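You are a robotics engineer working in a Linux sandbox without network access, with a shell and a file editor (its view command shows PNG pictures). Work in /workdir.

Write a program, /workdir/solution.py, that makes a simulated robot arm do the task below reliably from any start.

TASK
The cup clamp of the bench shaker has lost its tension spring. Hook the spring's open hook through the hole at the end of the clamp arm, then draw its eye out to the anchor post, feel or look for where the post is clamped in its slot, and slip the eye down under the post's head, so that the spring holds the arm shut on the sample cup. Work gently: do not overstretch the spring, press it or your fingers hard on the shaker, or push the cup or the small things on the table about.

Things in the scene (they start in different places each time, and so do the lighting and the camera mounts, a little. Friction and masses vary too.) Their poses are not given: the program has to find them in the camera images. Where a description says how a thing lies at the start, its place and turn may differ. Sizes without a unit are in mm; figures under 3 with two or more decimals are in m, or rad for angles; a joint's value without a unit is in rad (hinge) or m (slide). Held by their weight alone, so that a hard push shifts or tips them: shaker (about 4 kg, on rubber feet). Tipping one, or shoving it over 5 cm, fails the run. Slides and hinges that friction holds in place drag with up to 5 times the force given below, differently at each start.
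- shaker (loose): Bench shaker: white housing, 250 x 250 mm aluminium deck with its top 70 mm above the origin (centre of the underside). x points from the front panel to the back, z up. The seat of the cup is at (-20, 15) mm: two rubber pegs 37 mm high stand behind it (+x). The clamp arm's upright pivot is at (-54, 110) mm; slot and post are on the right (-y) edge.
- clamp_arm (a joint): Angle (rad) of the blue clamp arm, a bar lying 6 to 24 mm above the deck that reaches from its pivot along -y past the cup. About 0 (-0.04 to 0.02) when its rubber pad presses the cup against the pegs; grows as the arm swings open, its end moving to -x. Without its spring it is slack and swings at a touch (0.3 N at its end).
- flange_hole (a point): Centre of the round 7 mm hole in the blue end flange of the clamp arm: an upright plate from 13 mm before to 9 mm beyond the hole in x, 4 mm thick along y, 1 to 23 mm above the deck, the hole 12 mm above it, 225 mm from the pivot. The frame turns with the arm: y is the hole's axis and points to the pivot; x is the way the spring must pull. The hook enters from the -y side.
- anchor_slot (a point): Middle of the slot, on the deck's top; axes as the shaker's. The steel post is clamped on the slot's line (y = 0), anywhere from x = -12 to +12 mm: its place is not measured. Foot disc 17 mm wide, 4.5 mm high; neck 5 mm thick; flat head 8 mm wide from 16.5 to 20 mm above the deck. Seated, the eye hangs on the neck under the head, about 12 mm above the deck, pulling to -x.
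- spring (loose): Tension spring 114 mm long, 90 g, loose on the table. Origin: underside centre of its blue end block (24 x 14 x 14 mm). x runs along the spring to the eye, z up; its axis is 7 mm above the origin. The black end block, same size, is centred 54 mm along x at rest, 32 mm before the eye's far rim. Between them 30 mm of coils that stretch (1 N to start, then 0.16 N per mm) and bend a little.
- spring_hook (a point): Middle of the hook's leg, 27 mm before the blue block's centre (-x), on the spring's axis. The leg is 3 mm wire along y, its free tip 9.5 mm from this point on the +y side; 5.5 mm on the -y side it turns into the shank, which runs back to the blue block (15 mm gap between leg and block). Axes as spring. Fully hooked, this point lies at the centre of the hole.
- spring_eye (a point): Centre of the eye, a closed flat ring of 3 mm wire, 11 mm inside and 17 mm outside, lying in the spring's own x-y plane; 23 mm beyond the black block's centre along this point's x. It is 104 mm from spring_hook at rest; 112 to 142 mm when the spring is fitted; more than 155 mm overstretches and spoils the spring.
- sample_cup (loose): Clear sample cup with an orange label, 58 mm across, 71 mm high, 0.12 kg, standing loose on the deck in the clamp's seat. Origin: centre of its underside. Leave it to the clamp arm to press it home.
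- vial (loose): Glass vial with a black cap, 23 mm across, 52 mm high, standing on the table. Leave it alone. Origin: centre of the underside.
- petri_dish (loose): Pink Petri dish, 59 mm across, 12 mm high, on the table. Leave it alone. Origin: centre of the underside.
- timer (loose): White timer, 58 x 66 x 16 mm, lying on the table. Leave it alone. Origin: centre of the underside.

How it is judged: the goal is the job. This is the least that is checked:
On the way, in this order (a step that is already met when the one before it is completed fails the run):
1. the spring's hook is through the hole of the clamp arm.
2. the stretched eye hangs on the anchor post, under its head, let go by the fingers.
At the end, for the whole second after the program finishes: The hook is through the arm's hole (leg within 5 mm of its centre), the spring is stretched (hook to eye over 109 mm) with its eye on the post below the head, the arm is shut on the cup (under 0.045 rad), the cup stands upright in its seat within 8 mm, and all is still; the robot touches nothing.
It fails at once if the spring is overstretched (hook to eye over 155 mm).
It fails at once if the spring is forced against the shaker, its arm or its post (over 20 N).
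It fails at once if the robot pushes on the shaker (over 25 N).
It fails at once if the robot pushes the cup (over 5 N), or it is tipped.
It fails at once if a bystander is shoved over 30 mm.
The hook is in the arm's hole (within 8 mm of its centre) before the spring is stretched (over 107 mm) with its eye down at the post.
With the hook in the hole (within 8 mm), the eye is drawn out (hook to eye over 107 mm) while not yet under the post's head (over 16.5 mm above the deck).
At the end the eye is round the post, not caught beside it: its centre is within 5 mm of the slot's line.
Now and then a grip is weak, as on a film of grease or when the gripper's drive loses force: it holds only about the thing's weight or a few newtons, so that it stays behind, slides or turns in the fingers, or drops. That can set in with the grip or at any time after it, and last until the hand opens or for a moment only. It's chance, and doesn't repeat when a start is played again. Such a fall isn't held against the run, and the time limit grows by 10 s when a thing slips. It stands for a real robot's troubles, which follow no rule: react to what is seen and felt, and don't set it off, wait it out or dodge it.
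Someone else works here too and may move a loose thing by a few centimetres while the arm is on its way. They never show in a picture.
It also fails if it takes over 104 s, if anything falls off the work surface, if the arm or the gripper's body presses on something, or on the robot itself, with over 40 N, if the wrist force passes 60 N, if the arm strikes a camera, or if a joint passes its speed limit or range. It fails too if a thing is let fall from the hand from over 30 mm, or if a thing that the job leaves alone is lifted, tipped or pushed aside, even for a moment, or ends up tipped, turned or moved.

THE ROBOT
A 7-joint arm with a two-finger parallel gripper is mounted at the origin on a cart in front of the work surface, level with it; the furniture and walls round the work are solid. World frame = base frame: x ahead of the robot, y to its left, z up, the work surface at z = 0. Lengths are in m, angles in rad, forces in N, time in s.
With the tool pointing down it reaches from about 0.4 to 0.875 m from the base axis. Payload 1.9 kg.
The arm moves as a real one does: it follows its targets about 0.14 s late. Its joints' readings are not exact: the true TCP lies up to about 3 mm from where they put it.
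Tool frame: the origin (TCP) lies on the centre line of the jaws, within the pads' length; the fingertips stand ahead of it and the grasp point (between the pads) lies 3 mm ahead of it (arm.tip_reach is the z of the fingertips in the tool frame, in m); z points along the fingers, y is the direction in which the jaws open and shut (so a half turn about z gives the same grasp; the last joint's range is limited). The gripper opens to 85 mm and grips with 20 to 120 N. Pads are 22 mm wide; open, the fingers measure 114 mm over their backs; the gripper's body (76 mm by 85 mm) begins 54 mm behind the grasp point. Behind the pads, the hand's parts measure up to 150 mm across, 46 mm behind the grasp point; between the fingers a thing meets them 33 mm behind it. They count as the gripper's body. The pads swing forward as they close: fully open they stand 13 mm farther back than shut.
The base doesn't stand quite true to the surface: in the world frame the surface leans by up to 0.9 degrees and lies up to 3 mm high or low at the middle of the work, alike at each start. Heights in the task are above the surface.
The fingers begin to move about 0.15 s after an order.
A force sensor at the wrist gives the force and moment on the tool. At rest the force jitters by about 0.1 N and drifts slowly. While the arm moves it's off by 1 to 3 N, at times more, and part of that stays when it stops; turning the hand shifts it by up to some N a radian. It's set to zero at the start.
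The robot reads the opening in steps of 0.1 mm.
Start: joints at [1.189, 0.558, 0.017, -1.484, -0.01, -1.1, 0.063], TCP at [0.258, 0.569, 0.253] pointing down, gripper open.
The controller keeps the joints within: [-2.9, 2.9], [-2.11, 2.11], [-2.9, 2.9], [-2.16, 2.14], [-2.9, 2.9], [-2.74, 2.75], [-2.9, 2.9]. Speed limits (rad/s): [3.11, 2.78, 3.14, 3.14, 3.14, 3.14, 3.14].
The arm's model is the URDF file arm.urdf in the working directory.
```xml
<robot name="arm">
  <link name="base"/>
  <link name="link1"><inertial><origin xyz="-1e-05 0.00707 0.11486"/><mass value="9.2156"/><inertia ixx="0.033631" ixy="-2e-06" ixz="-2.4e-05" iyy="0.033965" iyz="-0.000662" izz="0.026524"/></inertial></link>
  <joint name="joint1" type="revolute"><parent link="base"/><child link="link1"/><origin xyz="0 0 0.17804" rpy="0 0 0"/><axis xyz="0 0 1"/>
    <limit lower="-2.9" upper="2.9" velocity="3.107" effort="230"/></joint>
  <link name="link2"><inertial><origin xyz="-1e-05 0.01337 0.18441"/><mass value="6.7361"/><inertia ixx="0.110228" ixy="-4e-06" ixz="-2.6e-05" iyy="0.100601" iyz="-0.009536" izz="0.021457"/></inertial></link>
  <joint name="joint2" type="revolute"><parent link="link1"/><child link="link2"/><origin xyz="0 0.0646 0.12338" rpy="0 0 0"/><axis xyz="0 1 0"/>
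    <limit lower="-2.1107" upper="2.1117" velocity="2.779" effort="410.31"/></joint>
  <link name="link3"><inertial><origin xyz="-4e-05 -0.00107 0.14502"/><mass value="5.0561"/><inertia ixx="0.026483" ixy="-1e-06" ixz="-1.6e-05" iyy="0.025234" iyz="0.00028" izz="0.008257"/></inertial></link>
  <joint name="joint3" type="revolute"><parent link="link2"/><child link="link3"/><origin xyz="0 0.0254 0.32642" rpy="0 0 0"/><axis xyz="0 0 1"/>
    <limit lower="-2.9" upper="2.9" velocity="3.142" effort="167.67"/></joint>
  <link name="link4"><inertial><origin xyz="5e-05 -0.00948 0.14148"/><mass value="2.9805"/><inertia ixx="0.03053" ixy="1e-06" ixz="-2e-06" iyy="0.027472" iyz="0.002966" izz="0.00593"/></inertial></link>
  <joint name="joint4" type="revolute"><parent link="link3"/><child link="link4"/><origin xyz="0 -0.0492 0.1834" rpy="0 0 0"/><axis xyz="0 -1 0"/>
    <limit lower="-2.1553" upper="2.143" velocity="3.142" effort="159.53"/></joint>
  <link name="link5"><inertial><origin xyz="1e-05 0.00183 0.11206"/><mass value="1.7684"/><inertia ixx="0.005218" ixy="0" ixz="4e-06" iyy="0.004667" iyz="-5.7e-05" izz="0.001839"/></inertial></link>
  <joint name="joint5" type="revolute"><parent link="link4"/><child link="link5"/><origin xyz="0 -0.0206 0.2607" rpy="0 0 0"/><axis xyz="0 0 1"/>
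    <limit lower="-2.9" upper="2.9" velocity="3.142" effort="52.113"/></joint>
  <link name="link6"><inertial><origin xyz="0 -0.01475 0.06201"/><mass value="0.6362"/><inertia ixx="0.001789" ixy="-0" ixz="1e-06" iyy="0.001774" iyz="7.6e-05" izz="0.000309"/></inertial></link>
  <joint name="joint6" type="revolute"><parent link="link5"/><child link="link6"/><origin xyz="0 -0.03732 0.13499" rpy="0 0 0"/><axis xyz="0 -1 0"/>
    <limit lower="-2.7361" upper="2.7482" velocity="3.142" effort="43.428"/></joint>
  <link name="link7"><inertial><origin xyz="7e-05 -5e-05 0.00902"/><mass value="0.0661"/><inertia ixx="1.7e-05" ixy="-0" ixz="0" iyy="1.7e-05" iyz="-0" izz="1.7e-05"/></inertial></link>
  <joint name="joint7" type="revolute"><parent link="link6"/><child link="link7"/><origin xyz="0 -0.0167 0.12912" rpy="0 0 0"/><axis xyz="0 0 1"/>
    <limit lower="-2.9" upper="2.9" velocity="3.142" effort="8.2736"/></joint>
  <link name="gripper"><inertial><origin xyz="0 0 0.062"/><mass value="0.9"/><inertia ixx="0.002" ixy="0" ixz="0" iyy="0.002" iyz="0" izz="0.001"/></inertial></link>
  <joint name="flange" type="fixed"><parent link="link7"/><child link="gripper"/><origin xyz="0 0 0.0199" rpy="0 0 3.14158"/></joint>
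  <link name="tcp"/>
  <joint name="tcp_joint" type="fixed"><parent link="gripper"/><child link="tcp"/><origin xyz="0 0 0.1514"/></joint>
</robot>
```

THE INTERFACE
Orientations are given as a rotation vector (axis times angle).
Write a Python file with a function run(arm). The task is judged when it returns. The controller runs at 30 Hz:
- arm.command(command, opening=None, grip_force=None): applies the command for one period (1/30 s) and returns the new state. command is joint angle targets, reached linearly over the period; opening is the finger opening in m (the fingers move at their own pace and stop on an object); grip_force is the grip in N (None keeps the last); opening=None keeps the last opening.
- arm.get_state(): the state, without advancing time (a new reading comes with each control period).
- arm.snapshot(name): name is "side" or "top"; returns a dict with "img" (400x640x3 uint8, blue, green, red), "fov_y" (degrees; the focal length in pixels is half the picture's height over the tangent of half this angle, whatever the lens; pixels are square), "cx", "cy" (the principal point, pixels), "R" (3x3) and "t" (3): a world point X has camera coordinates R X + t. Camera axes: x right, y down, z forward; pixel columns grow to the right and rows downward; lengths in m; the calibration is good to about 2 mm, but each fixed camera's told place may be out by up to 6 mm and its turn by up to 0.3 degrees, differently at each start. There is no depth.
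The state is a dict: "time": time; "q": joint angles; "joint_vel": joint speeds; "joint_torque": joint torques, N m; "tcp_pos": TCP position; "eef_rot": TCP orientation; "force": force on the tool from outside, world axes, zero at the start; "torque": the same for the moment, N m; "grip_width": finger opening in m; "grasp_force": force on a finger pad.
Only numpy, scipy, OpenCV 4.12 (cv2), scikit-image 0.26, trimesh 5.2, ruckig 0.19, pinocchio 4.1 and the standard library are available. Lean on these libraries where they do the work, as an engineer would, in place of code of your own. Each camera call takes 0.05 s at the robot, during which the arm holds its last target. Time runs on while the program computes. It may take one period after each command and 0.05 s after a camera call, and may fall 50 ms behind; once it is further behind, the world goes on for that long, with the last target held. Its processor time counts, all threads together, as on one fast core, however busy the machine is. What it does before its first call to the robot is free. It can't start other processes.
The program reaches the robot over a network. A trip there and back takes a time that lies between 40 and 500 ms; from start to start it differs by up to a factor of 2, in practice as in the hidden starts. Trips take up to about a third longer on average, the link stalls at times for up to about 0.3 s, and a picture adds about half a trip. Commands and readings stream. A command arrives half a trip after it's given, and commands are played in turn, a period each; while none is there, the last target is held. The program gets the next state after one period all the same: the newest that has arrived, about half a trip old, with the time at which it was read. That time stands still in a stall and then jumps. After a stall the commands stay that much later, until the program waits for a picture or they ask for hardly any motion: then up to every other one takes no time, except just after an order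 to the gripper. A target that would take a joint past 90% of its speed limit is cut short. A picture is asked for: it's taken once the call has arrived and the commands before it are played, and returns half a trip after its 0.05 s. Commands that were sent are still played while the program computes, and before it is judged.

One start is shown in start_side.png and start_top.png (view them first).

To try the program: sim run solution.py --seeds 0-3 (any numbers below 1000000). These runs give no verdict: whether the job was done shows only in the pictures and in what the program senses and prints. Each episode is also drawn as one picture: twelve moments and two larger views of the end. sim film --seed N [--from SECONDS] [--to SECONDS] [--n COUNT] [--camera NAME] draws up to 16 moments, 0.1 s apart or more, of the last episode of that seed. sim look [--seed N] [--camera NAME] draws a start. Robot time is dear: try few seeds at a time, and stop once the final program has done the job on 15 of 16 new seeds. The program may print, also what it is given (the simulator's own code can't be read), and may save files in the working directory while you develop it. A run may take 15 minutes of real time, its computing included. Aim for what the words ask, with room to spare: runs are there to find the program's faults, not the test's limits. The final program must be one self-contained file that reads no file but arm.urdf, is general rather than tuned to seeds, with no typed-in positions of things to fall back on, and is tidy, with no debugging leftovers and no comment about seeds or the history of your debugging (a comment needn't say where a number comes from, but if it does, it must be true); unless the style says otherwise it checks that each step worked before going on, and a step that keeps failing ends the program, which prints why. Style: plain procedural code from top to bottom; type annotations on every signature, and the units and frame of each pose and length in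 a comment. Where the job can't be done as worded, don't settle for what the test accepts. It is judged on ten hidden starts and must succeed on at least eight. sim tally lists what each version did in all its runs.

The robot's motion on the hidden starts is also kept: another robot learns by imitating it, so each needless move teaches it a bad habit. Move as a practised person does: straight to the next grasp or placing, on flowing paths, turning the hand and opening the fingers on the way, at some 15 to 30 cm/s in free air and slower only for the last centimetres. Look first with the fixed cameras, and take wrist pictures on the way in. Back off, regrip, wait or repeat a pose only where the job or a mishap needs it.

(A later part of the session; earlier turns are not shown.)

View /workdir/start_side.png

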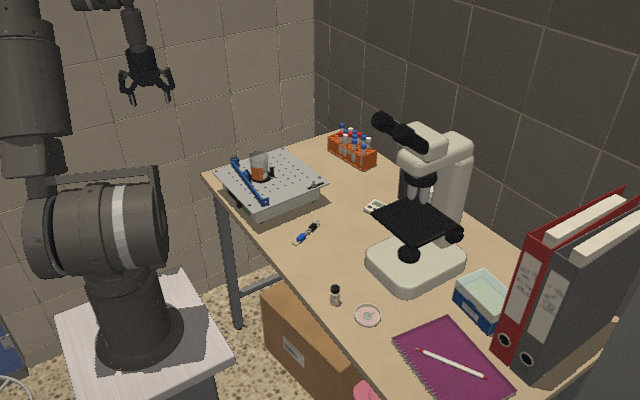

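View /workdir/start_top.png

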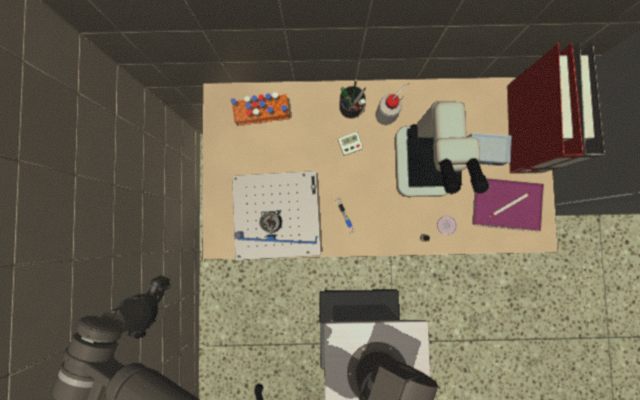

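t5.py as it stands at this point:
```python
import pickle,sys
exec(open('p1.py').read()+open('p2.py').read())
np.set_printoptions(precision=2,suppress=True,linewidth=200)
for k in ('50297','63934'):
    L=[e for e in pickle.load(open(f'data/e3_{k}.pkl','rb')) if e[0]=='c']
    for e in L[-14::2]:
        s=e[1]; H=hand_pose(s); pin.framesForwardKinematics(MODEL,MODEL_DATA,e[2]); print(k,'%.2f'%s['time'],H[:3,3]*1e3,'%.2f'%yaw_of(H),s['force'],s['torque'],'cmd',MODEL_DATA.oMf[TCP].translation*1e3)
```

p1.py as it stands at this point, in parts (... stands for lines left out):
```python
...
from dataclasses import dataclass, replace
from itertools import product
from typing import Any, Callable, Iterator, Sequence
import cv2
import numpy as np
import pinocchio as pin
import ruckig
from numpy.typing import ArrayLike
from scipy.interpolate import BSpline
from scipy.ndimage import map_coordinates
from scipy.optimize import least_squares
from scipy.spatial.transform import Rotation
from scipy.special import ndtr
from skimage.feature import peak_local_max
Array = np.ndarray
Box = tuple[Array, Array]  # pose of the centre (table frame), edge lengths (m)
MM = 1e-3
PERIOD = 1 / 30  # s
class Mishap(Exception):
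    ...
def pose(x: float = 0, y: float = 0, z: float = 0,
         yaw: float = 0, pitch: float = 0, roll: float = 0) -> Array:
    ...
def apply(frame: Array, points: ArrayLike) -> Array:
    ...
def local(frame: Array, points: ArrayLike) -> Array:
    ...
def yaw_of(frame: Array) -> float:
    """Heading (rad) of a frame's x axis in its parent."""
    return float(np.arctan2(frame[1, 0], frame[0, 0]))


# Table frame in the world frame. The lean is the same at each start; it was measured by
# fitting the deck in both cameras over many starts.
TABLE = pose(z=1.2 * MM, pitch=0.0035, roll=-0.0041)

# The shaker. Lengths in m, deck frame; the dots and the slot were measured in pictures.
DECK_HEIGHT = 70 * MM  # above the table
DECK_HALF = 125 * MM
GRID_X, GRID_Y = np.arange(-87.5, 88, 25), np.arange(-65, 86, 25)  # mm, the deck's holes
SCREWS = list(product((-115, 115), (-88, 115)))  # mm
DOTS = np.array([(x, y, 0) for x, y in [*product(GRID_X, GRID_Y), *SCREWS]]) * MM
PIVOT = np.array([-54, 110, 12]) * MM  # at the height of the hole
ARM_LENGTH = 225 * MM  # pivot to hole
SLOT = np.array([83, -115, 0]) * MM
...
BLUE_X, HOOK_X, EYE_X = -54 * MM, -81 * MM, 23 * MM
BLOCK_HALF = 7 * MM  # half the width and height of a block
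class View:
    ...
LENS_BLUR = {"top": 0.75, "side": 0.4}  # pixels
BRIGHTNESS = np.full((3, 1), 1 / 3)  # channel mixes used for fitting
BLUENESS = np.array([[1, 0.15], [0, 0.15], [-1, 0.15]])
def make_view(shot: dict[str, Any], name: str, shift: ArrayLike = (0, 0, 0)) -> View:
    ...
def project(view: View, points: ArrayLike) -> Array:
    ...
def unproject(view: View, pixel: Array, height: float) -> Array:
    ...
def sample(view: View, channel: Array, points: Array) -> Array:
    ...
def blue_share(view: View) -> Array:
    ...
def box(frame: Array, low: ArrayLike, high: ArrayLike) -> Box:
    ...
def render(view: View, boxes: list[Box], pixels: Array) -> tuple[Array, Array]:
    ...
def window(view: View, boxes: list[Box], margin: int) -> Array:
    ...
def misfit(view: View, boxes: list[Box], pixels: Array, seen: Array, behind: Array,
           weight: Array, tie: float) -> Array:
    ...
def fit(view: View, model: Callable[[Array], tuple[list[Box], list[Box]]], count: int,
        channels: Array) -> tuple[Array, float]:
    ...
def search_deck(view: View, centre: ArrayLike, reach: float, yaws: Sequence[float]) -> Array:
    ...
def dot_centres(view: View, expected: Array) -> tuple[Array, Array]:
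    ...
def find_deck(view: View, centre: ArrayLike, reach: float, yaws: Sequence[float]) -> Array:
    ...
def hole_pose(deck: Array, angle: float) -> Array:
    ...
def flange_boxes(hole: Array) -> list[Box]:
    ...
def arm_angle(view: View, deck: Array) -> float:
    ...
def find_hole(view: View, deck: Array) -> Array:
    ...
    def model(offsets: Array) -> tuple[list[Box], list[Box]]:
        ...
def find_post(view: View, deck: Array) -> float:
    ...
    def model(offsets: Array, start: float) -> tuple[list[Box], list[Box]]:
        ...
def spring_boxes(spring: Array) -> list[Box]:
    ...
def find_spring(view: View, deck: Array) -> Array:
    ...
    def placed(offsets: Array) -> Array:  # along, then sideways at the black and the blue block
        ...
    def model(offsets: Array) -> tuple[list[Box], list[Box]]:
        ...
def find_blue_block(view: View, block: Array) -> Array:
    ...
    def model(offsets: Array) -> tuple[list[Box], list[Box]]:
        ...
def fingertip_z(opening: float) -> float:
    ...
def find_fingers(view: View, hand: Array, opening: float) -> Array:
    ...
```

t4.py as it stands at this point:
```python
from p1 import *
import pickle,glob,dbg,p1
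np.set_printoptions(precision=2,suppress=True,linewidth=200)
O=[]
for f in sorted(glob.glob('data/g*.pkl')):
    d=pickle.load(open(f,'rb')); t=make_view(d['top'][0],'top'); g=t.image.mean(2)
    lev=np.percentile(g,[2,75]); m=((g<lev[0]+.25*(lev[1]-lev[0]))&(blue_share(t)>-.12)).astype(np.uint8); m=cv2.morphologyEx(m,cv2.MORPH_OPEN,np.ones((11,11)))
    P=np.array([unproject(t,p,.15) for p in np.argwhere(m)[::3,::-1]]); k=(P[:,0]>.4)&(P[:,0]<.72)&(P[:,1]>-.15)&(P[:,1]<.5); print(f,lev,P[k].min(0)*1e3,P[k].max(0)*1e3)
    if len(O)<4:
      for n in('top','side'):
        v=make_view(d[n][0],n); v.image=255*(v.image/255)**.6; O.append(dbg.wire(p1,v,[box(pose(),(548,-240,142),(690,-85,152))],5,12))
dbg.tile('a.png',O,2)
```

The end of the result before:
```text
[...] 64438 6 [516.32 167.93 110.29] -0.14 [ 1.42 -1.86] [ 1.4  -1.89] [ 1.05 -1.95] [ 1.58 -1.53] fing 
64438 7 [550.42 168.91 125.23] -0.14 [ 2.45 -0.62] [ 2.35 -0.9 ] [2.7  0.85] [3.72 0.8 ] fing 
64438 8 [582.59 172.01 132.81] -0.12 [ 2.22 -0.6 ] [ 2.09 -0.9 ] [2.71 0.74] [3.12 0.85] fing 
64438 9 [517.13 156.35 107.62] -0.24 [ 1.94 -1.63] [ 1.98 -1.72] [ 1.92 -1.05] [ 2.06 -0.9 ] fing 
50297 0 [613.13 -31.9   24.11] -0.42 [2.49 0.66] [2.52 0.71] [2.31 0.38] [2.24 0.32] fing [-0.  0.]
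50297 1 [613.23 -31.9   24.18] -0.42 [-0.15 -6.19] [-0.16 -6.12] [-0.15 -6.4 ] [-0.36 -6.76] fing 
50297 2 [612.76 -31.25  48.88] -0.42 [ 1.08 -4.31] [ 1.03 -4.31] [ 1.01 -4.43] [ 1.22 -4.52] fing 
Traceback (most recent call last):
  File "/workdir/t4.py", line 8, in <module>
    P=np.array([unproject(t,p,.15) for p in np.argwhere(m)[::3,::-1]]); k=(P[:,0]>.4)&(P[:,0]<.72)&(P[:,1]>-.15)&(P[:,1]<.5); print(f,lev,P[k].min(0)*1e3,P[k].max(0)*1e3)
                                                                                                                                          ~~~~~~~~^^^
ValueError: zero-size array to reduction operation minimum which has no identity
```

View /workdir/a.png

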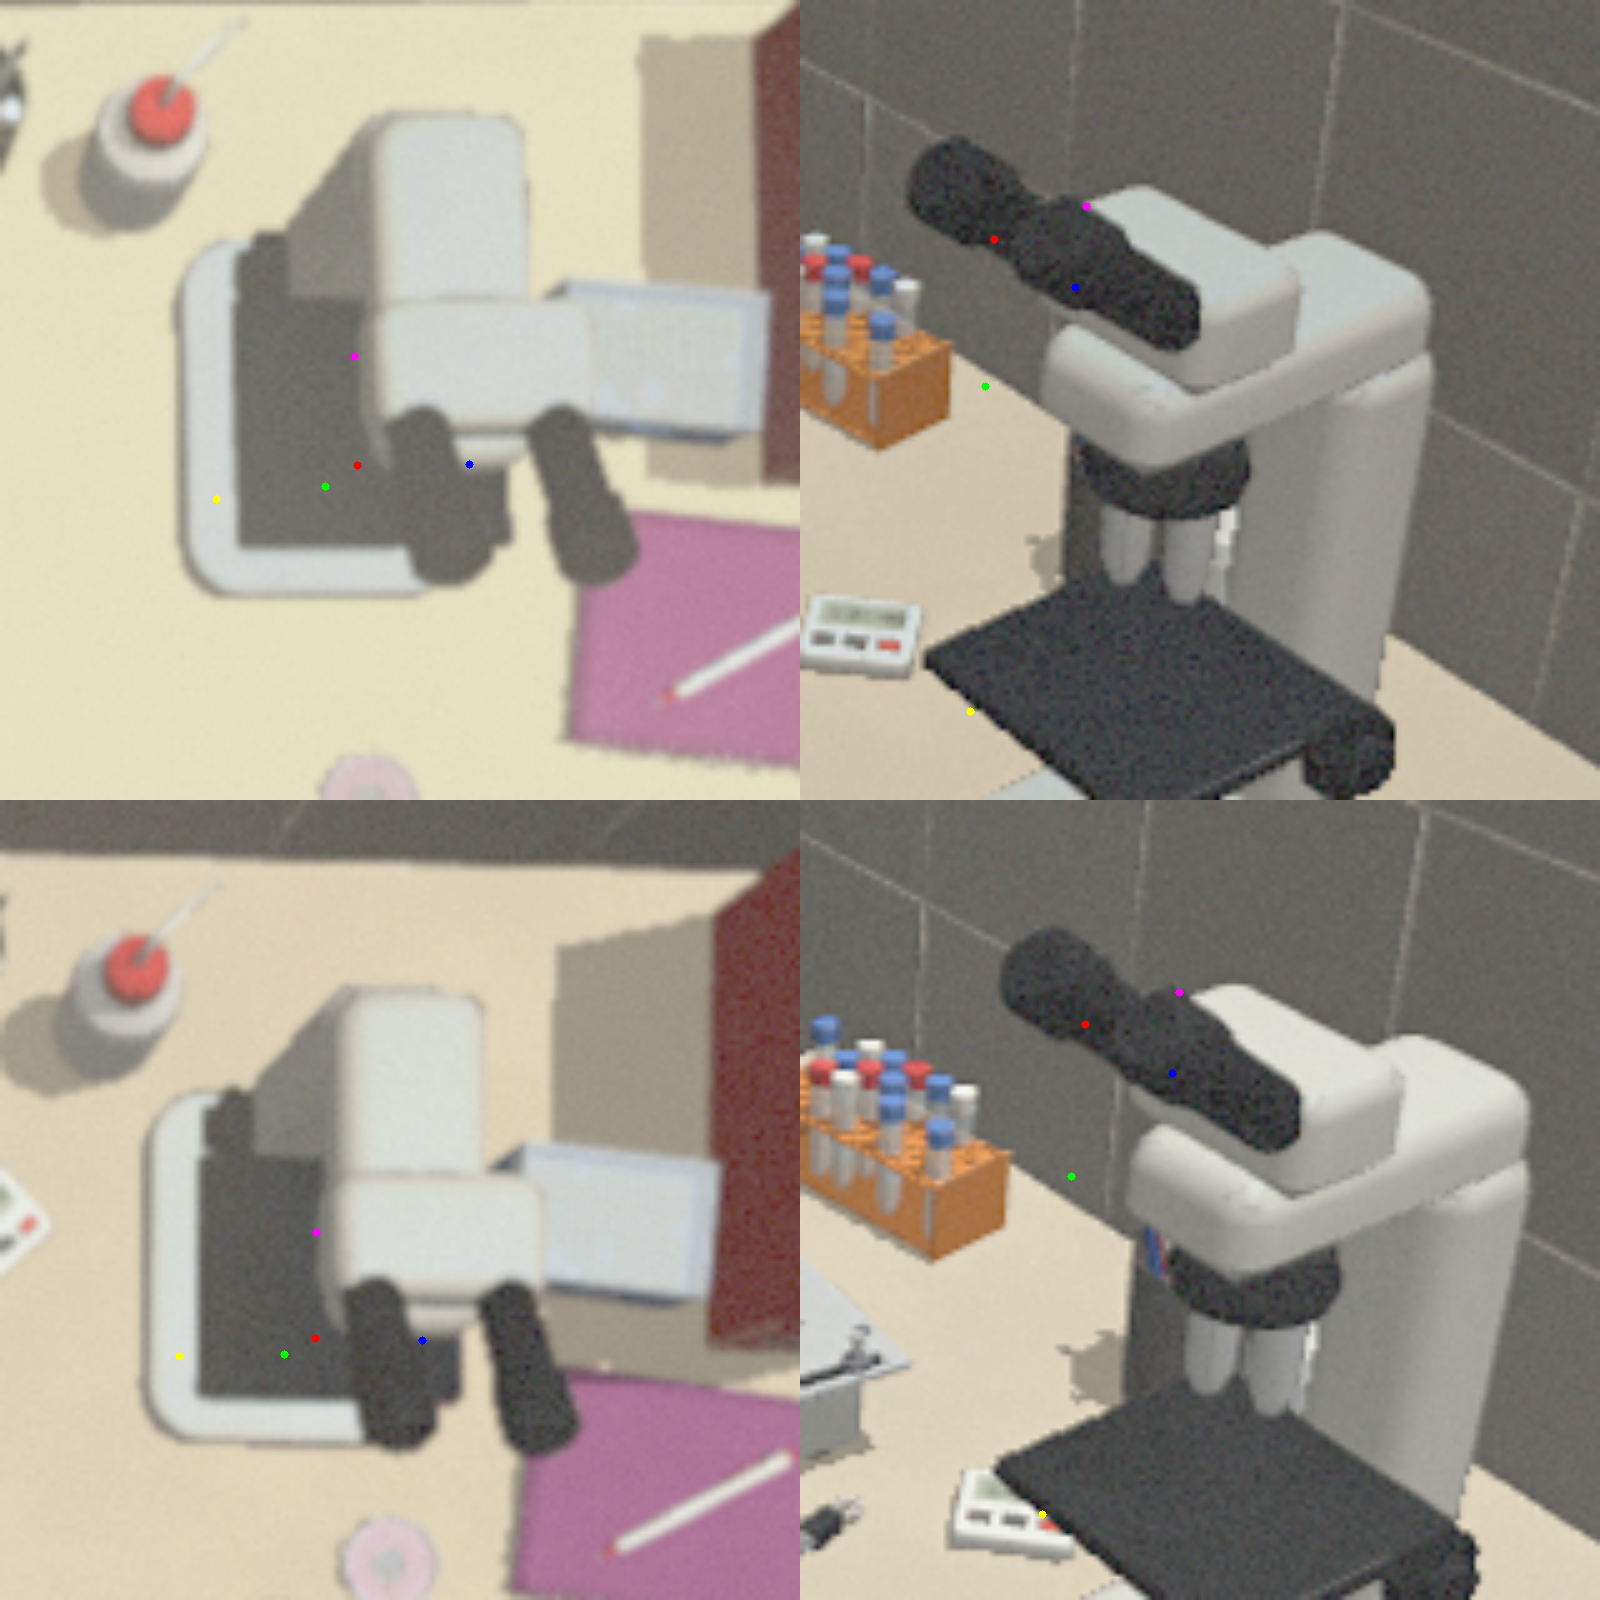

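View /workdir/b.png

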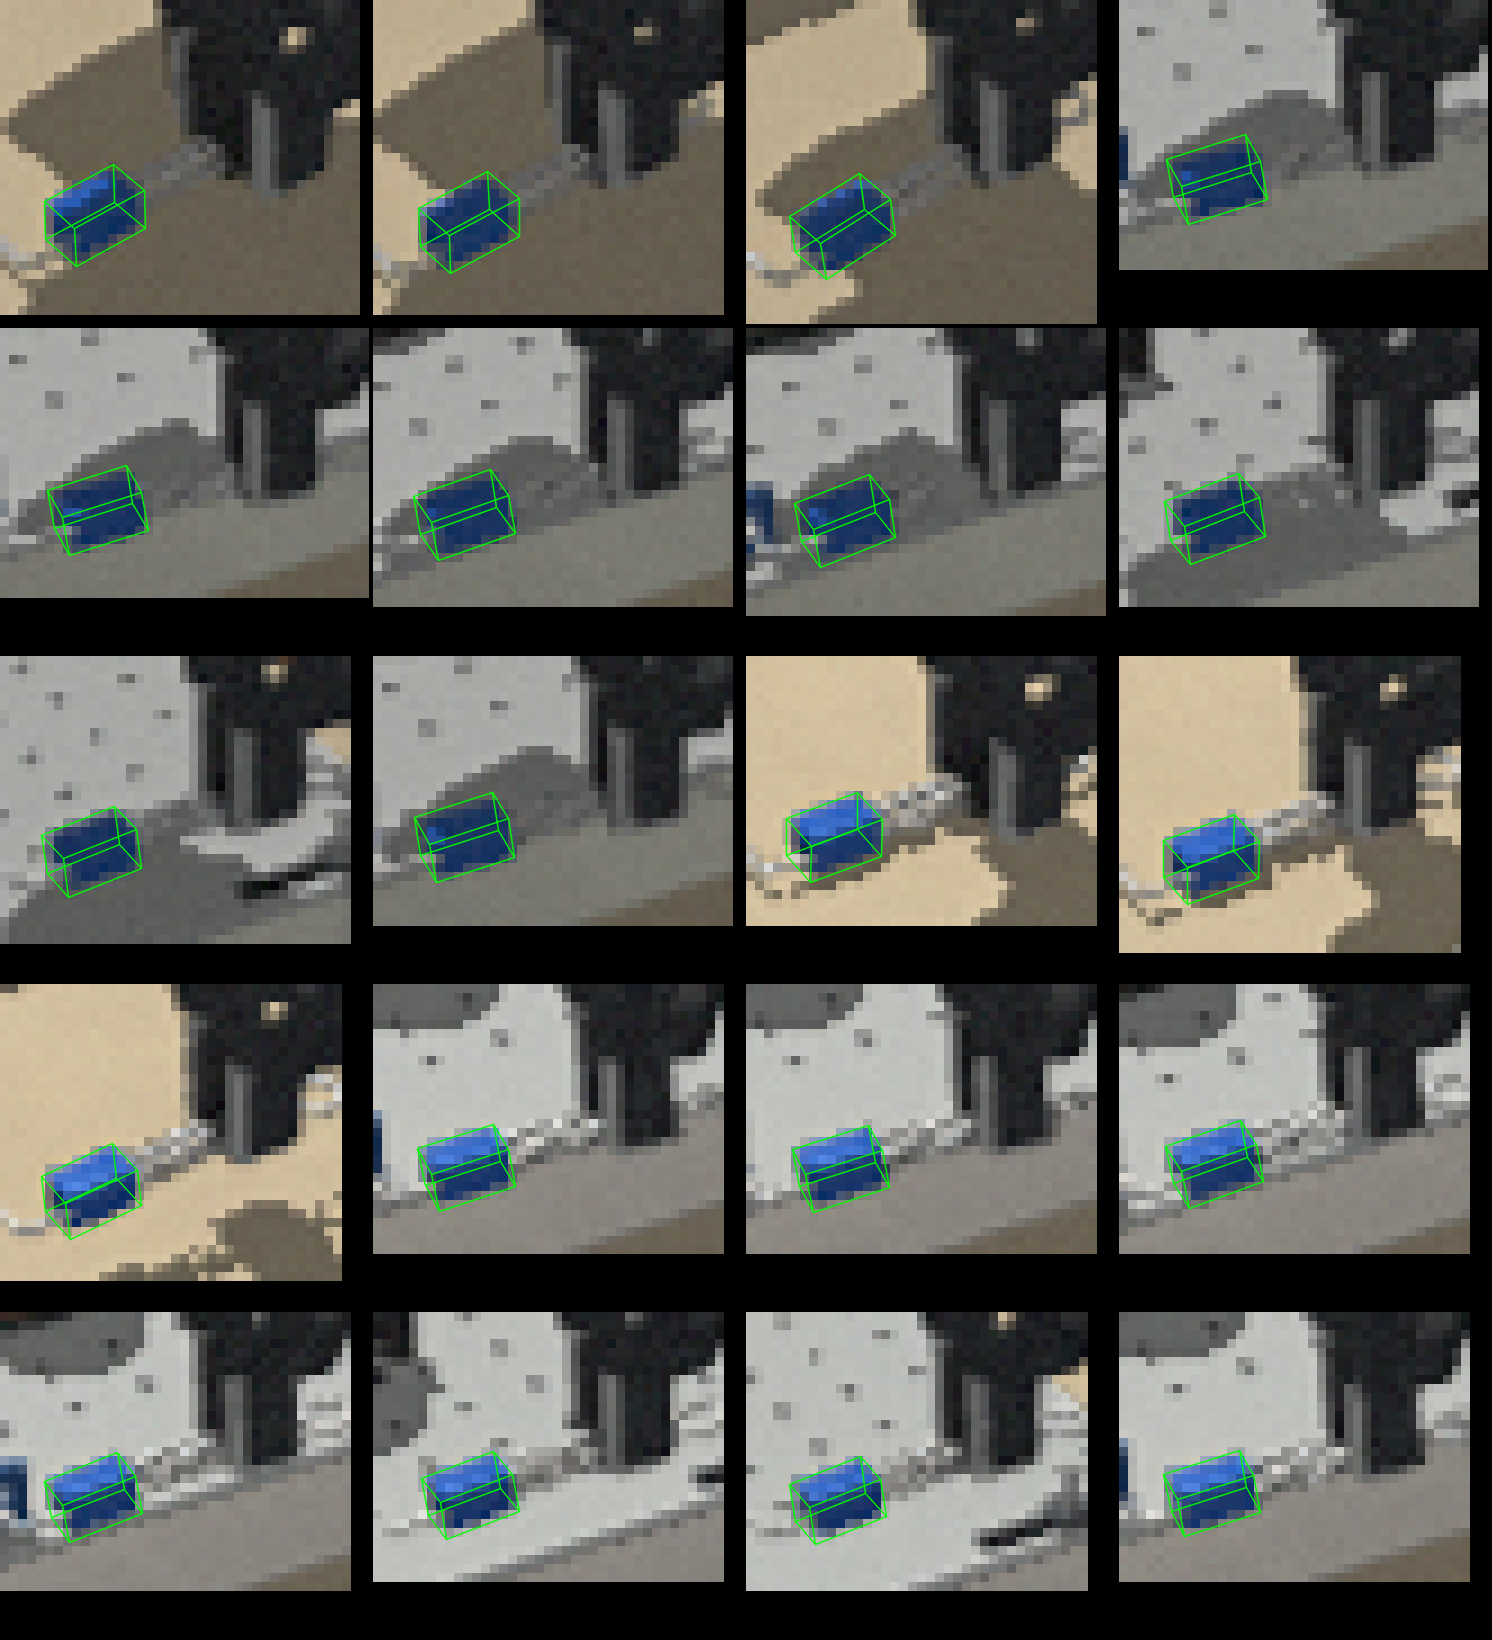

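```bash
cd /workdir; export OMP_NUM_THREADS=1 OPENBLAS_NUM_THREADS=1; sed -i 's/pose(z=1.2 \* MM,/pose(z=-0.2 * MM,/' p1.py; cat > t7.py <<'E'
import pickle,sys,dbg
exec(open('p1.py').read()+open('p2.py').read())
np.set_printoptions(precision=2,suppress=True,linewidth=200)
S=sys.modules[__name__];O=[];R=[]
def fingers(H,w,g):
    tip,gap=fingertip_z(w)/MM,w/2/MM; t,rw,rt,rb=g
    return [box(H,(-rw,gap+t,tip+rb),(rw,gap+t+rt,tip+40)),box(H,(-11,gap,tip),(11,gap+t,tip+37.5))],[box(H,(-11,-gap-t,tip),(11,-gap,tip+37.5)),box(H,(-rw,-gap-t-rt,tip+rb),(rw,-gap-t,tip+45)),box(H,(-13,-gap-28,tip+40),(13,gap+10,tip+80))]
for k,sh in (('11795',(1,1,0)),('64438',(11,10,0)),('50297',(6,-6,0))):
    L=[e for e in pickle.load(open(f'data/e3_{k}.pkl','rb')) if e[0]=='s'][2:]
    for i,e in enumerate(L):
        v=make_view(e[1],'side',-np.array(sh)*MM); H=hand_pose(e[3]); w=e[3]['grip_width']; tip,gap=fingertip_z(w)/MM,w/2/MM
        G0=np.array([6.5,7,3,1]); 
        def model(o):
            F=pose(o[0],o[1])@H@pose(z=3*MM); a,b=fingers(F,w,G0+np.r_[o[2:],np.zeros(6-len(o))]/MM)
            mid=spring_boxes(F@pose(0,0,-.0205))[1::-1] if i>0 else []
            return a+mid+b,[box(F,(-11,-gap-10,tip),(11,-gap,tip+26))]+([box(F,(-11,gap,tip),(11,gap+6,tip+26))] if i==0 else [])
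        o,er=fit(v,model,6,BRIGHTNESS); R.append(o[2:]*1e3+G0)
        o2,er2=fit(v,model,2,BRIGHTNESS)
        bl=find_blue_block(v,H@pose(-.0545,0,-.0173-.0023,pitch=-.06)) if i>2 else np.zeros(3)
        print(k,i,o[:2]*1e3,R[-1],'%.1f'%er,o2*1e3,'%.1f'%er2,'blue',bl[:2]*1e3,(o2-bl[:2])*1e3)
        v.image=255*(v.image/255)**.6
        if i in(0,3,4,8): O.append(dbg.wire(S,v,model(o)[0][:-1],14,2))
print(np.median(R,0),np.std(R,0))
dbg.tile('b.png',O,4)
E
python t7.py
```

View /workdir/b.png

```text
11795 0 [-3.2 -2.6] [5.25 7.9  5.24 4.49] 14.9 [-1.8  -1.19] 16.0 blue [0. 0.] [-1.8  -1.19]
11795 1 [-1.76  0.6 ] [7.61 8.55 3.59 2.26] 7.6 [0.46 0.75] 9.5 blue [0. 0.] [0.46 0.75]
11795 2 [-1.61  0.32] [11.75  7.79 -4.08  3.29] 7.4 [-0.46  0.26] 9.3 blue [0. 0.] [-0.46  0.26]
11795 3 [-2.13 -0.67] [6.16 7.36 5.14 3.63] 8.9 [-0.85 -0.29] 10.1 blue [-1.61 -1.93] [0.76 1.64]
11795 4 [-1.47  1.16] [5.19 7.39 7.75 2.02] 7.7 [-1.42 -0.39] 9.7 blue [-1.52 -2.68] [0.09 2.29]
11795 5 [-1.37  1.3 ] [4.69 7.51 7.87 1.53] 7.3 [-1.4   0.04] 8.9 blue [-1.93 -2.9 ] [0.54 2.94]
11795 6 [-1.2   1.13] [5.37 6.37 8.02 2.07] 8.1 [-1.34  0.09] 10.2 blue [-2.35 -3.52] [1.01 3.61]
11795 7 [-2.46  1.66] [8.31 7.4  7.03 3.85] 10.2 [-0.78  0.47] 13.4 blue [-2.68 -4.06] [1.9  4.53]
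11795 8 [-1.62  1.24] [6.78 6.8  6.66 1.6 ] 8.8 [-1.6  -0.42] 12.1 blue [-3.11 -4.65] [1.51 4.23]
11795 9 [-0.47  0.79] [ 6.71  6.86  3.72 -0.91] 11.6 [-1.82 -1.39] 13.3 blue [-3.51 -4.89] [1.69 3.5 ]
11795 10 [-1.48  0.84] [5.38 6.27 9.8  3.34] 6.0 [-1.42 -0.12] 8.5 blue [-1.85 -3.31] [0.44 3.18]
64438 0 [-2.51 -0.06] [6.67 7.13 4.93 4.84] 15.5 [-1.79  0.8 ] 17.9 blue [0. 0.] [-1.79  0.8 ]
64438 1 [-2.1   1.56] [7.44 7.26 6.22 4.97] 9.8 [0.11 1.67] 14.6 blue [0. 0.] [0.11 1.67]
64438 2 [-1.72  1.31] [6.95 6.95 6.12 4.42] 11.8 [0.14 1.5 ] 13.6 blue [0. 0.] [0.14 1.5 ]
64438 3 [-2.58  2.96] [8.61 8.74 5.62 3.7 ] 13.4 [-0.22  1.  ] 15.1 blue [-1.21 -3.16] [0.99 4.16]
64438 4 [-0.61  5.77] [ 2.1   8.27 11.12  2.32] 18.6 [-0.72  3.57] 15.6 blue [-1.53 -3.27] [0.81 6.84]
64438 5 [-1.45  5.35] [3.82 8.17 8.19 0.95] 11.8 [-1.11  3.44] 14.7 blue [-2.2  -3.23] [1.09 6.67]
64438 6 [-0.77  5.7 ] [4.58 7.84 9.02 2.14] 16.1 [-0.84  4.02] 18.1 blue [-1.59 -2.97] [0.75 6.99]
64438 7 [-0.63  5.25] [5.92 7.81 5.53 1.44] 11.9 [-0.33  4.61] 14.1 blue [-2.01 -2.89] [1.68 7.5 ]
64438 8 [-0.34  6.02] [ 5.78  8.44  5.15 -0.17] 13.1 [-0.47  4.08] 15.6 blue [-1.2  -1.83] [0.73 5.92]
64438 9 [-1.14  7.11] [9.24 6.98 6.99 2.85] 10.8 [-0.91  3.69] 13.8 blue [-1.55 -1.93] [0.64 5.62]
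64438 10 [-0.91  5.95] [ 2.16  8.8  10.9   2.74] 16.3 [-1.    3.85] 20.2 blue [-1.48 -2.88] [0.49 6.72]
50297 0 [-4.68 -1.98] [4.71 7.3  6.59 6.19] 15.3 [-2.15  0.42] 16.9 blue [0. 0.] [-2.15  0.42]
50297 1 [-0.02  3.87] [6.47 7.38 4.96 0.92] 14.0 [-0.44  2.38] 15.1 blue [0. 0.] [-0.44  2.38]
50297 2 [0.03 3.05] [6.51 6.3  7.16 1.07] 10.7 [-0.4   1.93] 13.1 blue [0. 0.] [-0.4   1.93]
50297 3 [0.77 2.38] [ 2.19  7.29  6.76 -1.81] 9.9 [-1.73  0.81] 11.9 blue [-1.65 -2.15] [-0.08  2.95]
[6.04 7.38 6.63 2.29] [2.15 0.7  2.82 1.83]
```

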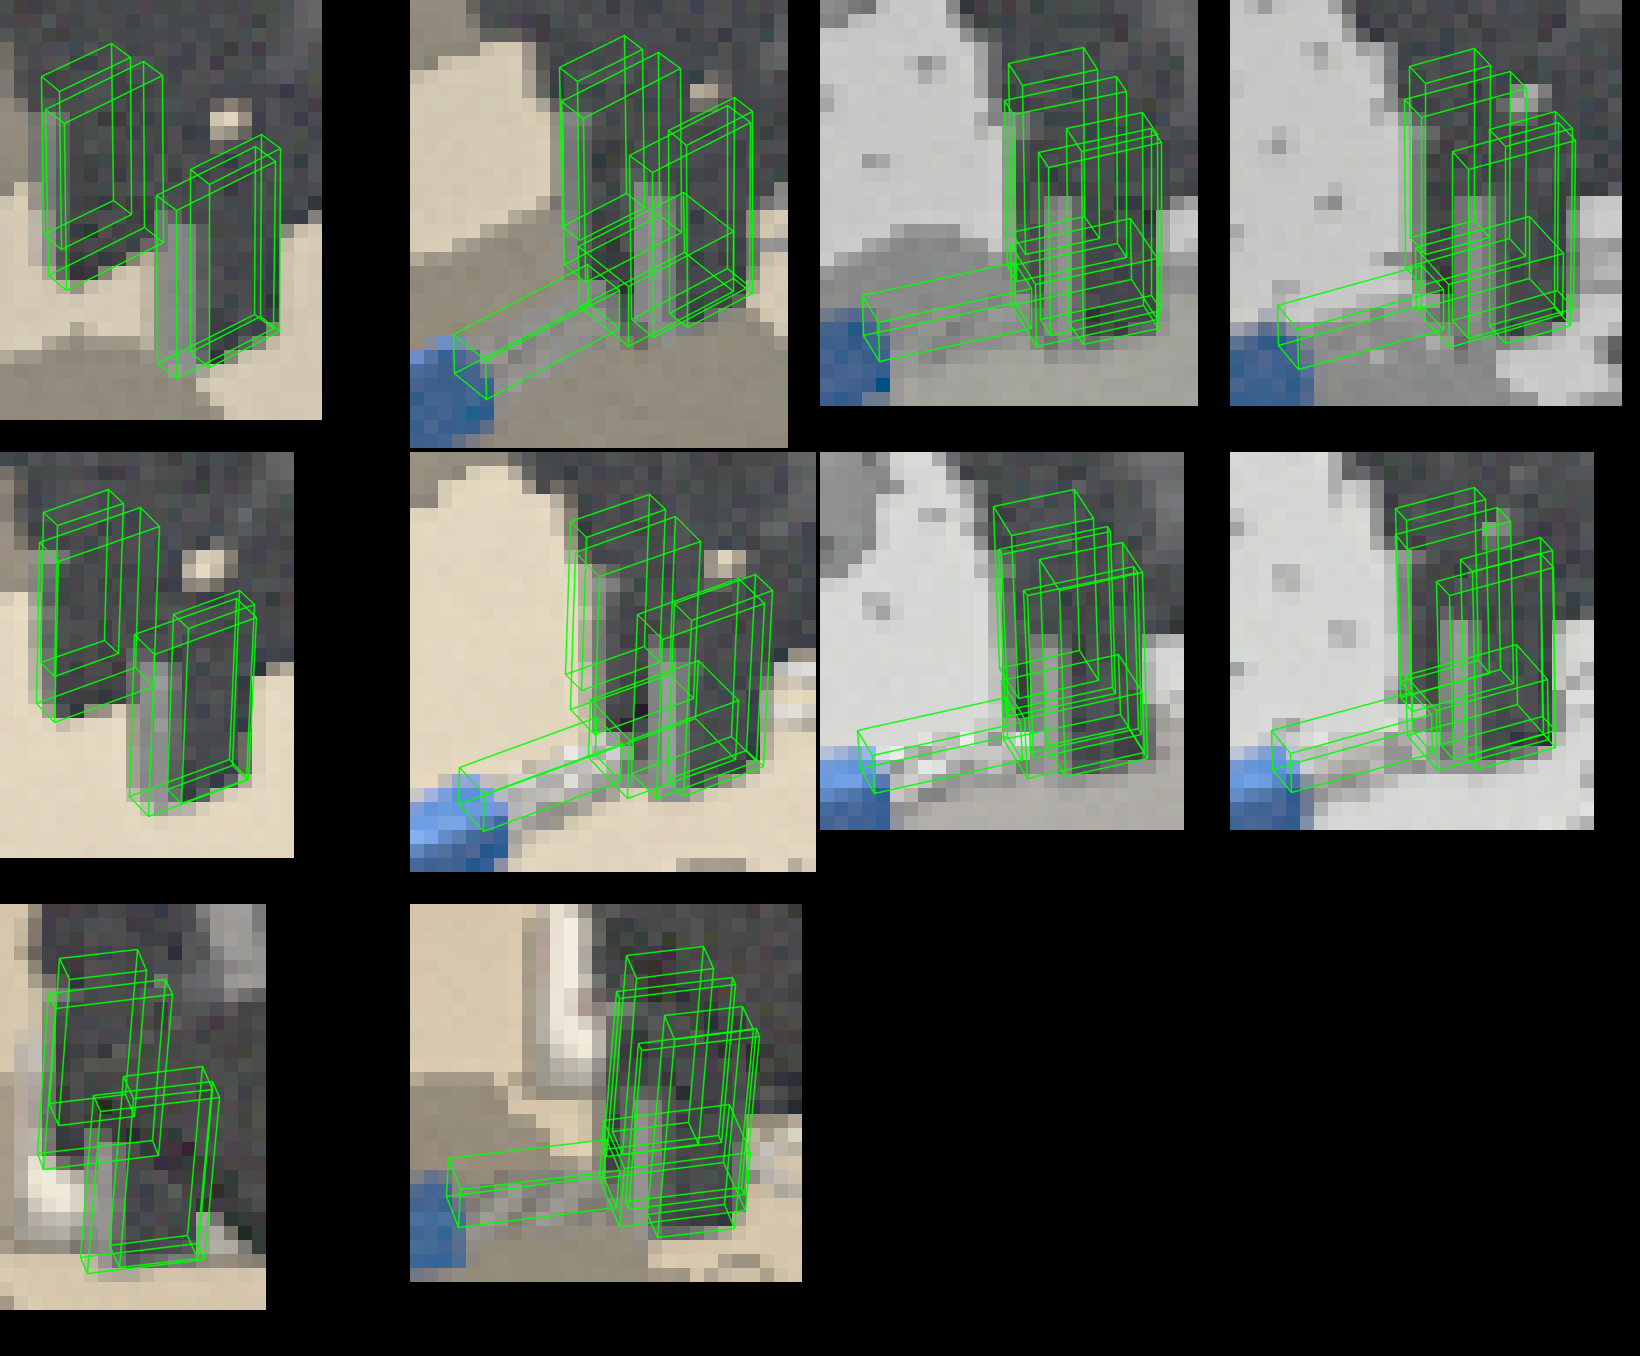

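```bash
cd /workdir; export OMP_NUM_THREADS=1 OPENBLAS_NUM_THREADS=1; cat > t8.py <<'E'
import pickle,glob,numpy as np,cv2
for f in sorted(glob.glob('data/g*.pkl'))[:24:3]:
    g=pickle.load(open(f,'rb'))['side'][0]['img'][...,1].astype(float); o=[]
    for G in (g,g.T):
        a,b,c,d,e=G[:,:-4],G[:,1:-3],G[:,2:-2],G[:,3:-1],G[:,4:]
        k=(abs(a-b)<6)&(abs(d-e)<6)&(np.maximum(a,e)>2.5*np.minimum(a,e))&(abs(a-e)>70)
        lo,hi=np.minimum(a+b,d+e)[k]/2,np.maximum(a+b,d+e)[k]/2; o.append((c[k]-lo)/(hi-lo))
    print(np.histogram(np.concatenate(o),np.arange(.075,.95,.05))[0])
E
python t8.py; sed -i 's/lev=np.percentile(g,\[2,75\]); m=((g<lev\[0\]+.25\*(lev\[1\]-lev\[0\]))&(blue_share(t)>-.12))/g=cv2.blur(g,(3,3)); lev=np.percentile(g,[1,75]); m=((g<lev[0]+.3*(lev[1]-lev[0]))\&(cv2.blur(blue_share(t),(3,3))>-.15))/; s/print(f,lev,P\[k\].min(0)\*1e3,P\[k\].max(0)\*1e3)/print(f,lev,(P[k].min(0)*1e3,P[k].max(0)*1e3) if k.any() else None, t.image[tuple(project(t,(.6,-.11,.15)).astype(int)[::-1])],t.image[tuple(project(t,(.42,-.05,0)).astype(int)[::-1])])/' t4.py; python t4.py
```

View /workdir/a.png

```text
[ 1  3  6 10 19 45 55 48 36 15 18 11 21 10 12 32 22]
[ 1 11  5 11 22 51 62 51 48 24 24 17 24 16 21 24 38]
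[ 4 14 12 11 18 50 43 35 24 19 18 33 17 14 17 57 66]
[ 8  7 14  8 31 68 69 35 26 13 14 21 21  8 17 27 30]
[ 5  9 10 17 38 65 27 36 27 30 17  6  8  8 18 37 49]
[ 1  4  6  9 20 27 30 24 21 17 17 13 18 15 16 26 38]
[ 4  9  9  9 29 61 56 60 36 24 18 16 13 14 21 47 39]
[13  8  7 10 25 65 59 57 31 32 31 22 16 18 24 32 31]
data/g0.pkl [ 36.04 155.22] (array([ 553.36, -149.92,  150.  ]), array([688.36, -89.  , 150.  ])) [29. 30. 31.] [135. 174. 190.]
data/g02200.pkl [ 36.04 151.74] (array([ 554.38, -149.94,  150.  ]), array([692.95, -80.51, 150.  ])) [33. 30. 30.] [135. 174. 194.]
data/g1.pkl [ 36.52 165.89] (array([ 554.14, -149.94,  150.  ]), array([693.53, -87.88, 150.  ])) [40. 39. 36.] [148. 187. 209.]
data/g10082.pkl [ 36.67 159.15] (array([ 547.56, -149.02,  150.  ]), array([708.07, -85.8 , 150.  ])) [33. 32. 31.] [156. 194. 212.]
data/g10963.pkl [ 36.22 157.22] (array([ 556.36, -149.97,  150.  ]), array([711.2, -88. , 150. ])) [32. 33. 29.] [153. 196. 216.]
data/g13938.pkl [ 41.81 154.74] (array([ 551.9 , -149.97,  150.  ]), array([689.21, -86.59, 150.  ])) [54. 62. 64.] [159. 205. 213.]
data/g2.pkl [ 35.63 148.33] (array([ 546.53, -149.94,  150.  ]), array([684.38, -80.75, 150.  ])) [32. 32. 26.] [127. 168. 191.]
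data/g21132.pkl [ 35.74 157.81] (array([ 546.32, -149.96,  150.  ]), array([687.1 , -92.96, 150.  ])) [31. 28. 30.] [157. 201. 218.]
data/g3.pkl [ 36.85 153.41] (array([ 550.5 , -149.76,  150.  ]), array([687.45, -93.62, 150.  ])) [35. 40. 38.] [143. 177. 195.]
data/g35939.pkl [ 29.11 138.33] (array([ 552.1 , -149.91,  150.  ]), array([692.7 , -88.74, 150.  ])) [24. 26. 27.] [135. 170. 187.]
data/g37122.pkl [ 32.52 133.85] (array([ 548.78, -148.86,  150.  ]), array([683.99, -91.68, 150.  ])) [31. 33. 33.] [118. 154. 178.]
data/g43839.pkl [ 35.93 159.85] (array([ 547.87, -149.96,  150.  ]), array([689.56, -90.61, 150.  ])) [30. 33. 29.] [156. 211. 218.]
data/g46396.pkl [ 46.11 157.93] (array([ 550.8 , -149.99,  150.  ]), array([687.34, -85.93, 150.  ])) [36. 39. 39.] [141. 180. 203.]
data/g47034.pkl [ 38.07 162.96] (array([ 546.39, -149.98,  150.  ]), array([686.73, -93.01, 150.  ])) [26. 25. 22.] [166. 213. 223.]
data/g48364.pkl [ 41.78 137.33] (array([ 545.51, -149.89,  150.  ]), array([682.94, -85.61, 150.  ])) [45. 49. 54.] [121. 160. 185.]
data/g65805.pkl [ 37.59 161.15] (array([ 543.02, -149.99,  150.  ]), array([680.69, -90.56, 150.  ])) [39. 40. 39.] [142. 176. 198.]
data/g73461.pkl [ 42.59 131.07] (array([ 550.82, -149.87,  150.  ]), array([685.92, -95.09, 150.  ])) [36. 38. 42.] [118. 147. 162.]
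data/g73778.pkl [ 40.15 136.07] (array([ 551.23, -149.98,  150.  ]), array([686.74, -92.5 , 150.  ])) [47. 58. 57.] [145. 178. 192.]
data/g76370.pkl [ 37.11 161.26] (array([ 548.43, -149.98,  150.  ]), array([689.84, -82.06, 150.  ])) [36. 39. 39.] [143. 182. 205.]
data/g76818.pkl [ 33.15 154.07] (array([ 547.36, -149.92,  150.  ]), array([706.32, -87.71, 150.  ])) [33. 32. 31.] [157. 208. 215.]
data/g83864.pkl [ 37.56 156.22] (array([ 554.4 , -147.51,  150.  ]), array([693.84, -84.58, 150.  ])) [45. 48. 48.] [151. 186. 206.]
data/g85429.pkl [ 48.04 148.44] (array([ 554.42, -149.9 ,  150.  ]), array([689.8 , -88.04, 150.  ])) [43. 54. 54.] [133. 168. 183.]
data/g86838.pkl [ 36.19 162.15] (array([ 541.85, -149.98,  150.  ]), array([683.26, -85.79, 150.  ])) [32. 32. 26.] [166. 213. 218.]
data/g89799.pkl [ 33.96 149.74] (array([ 552.47, -149.96,  150.  ]), array([687.3 , -82.18, 150.  ])) [27. 25. 27.] [133. 171. 191.]
```

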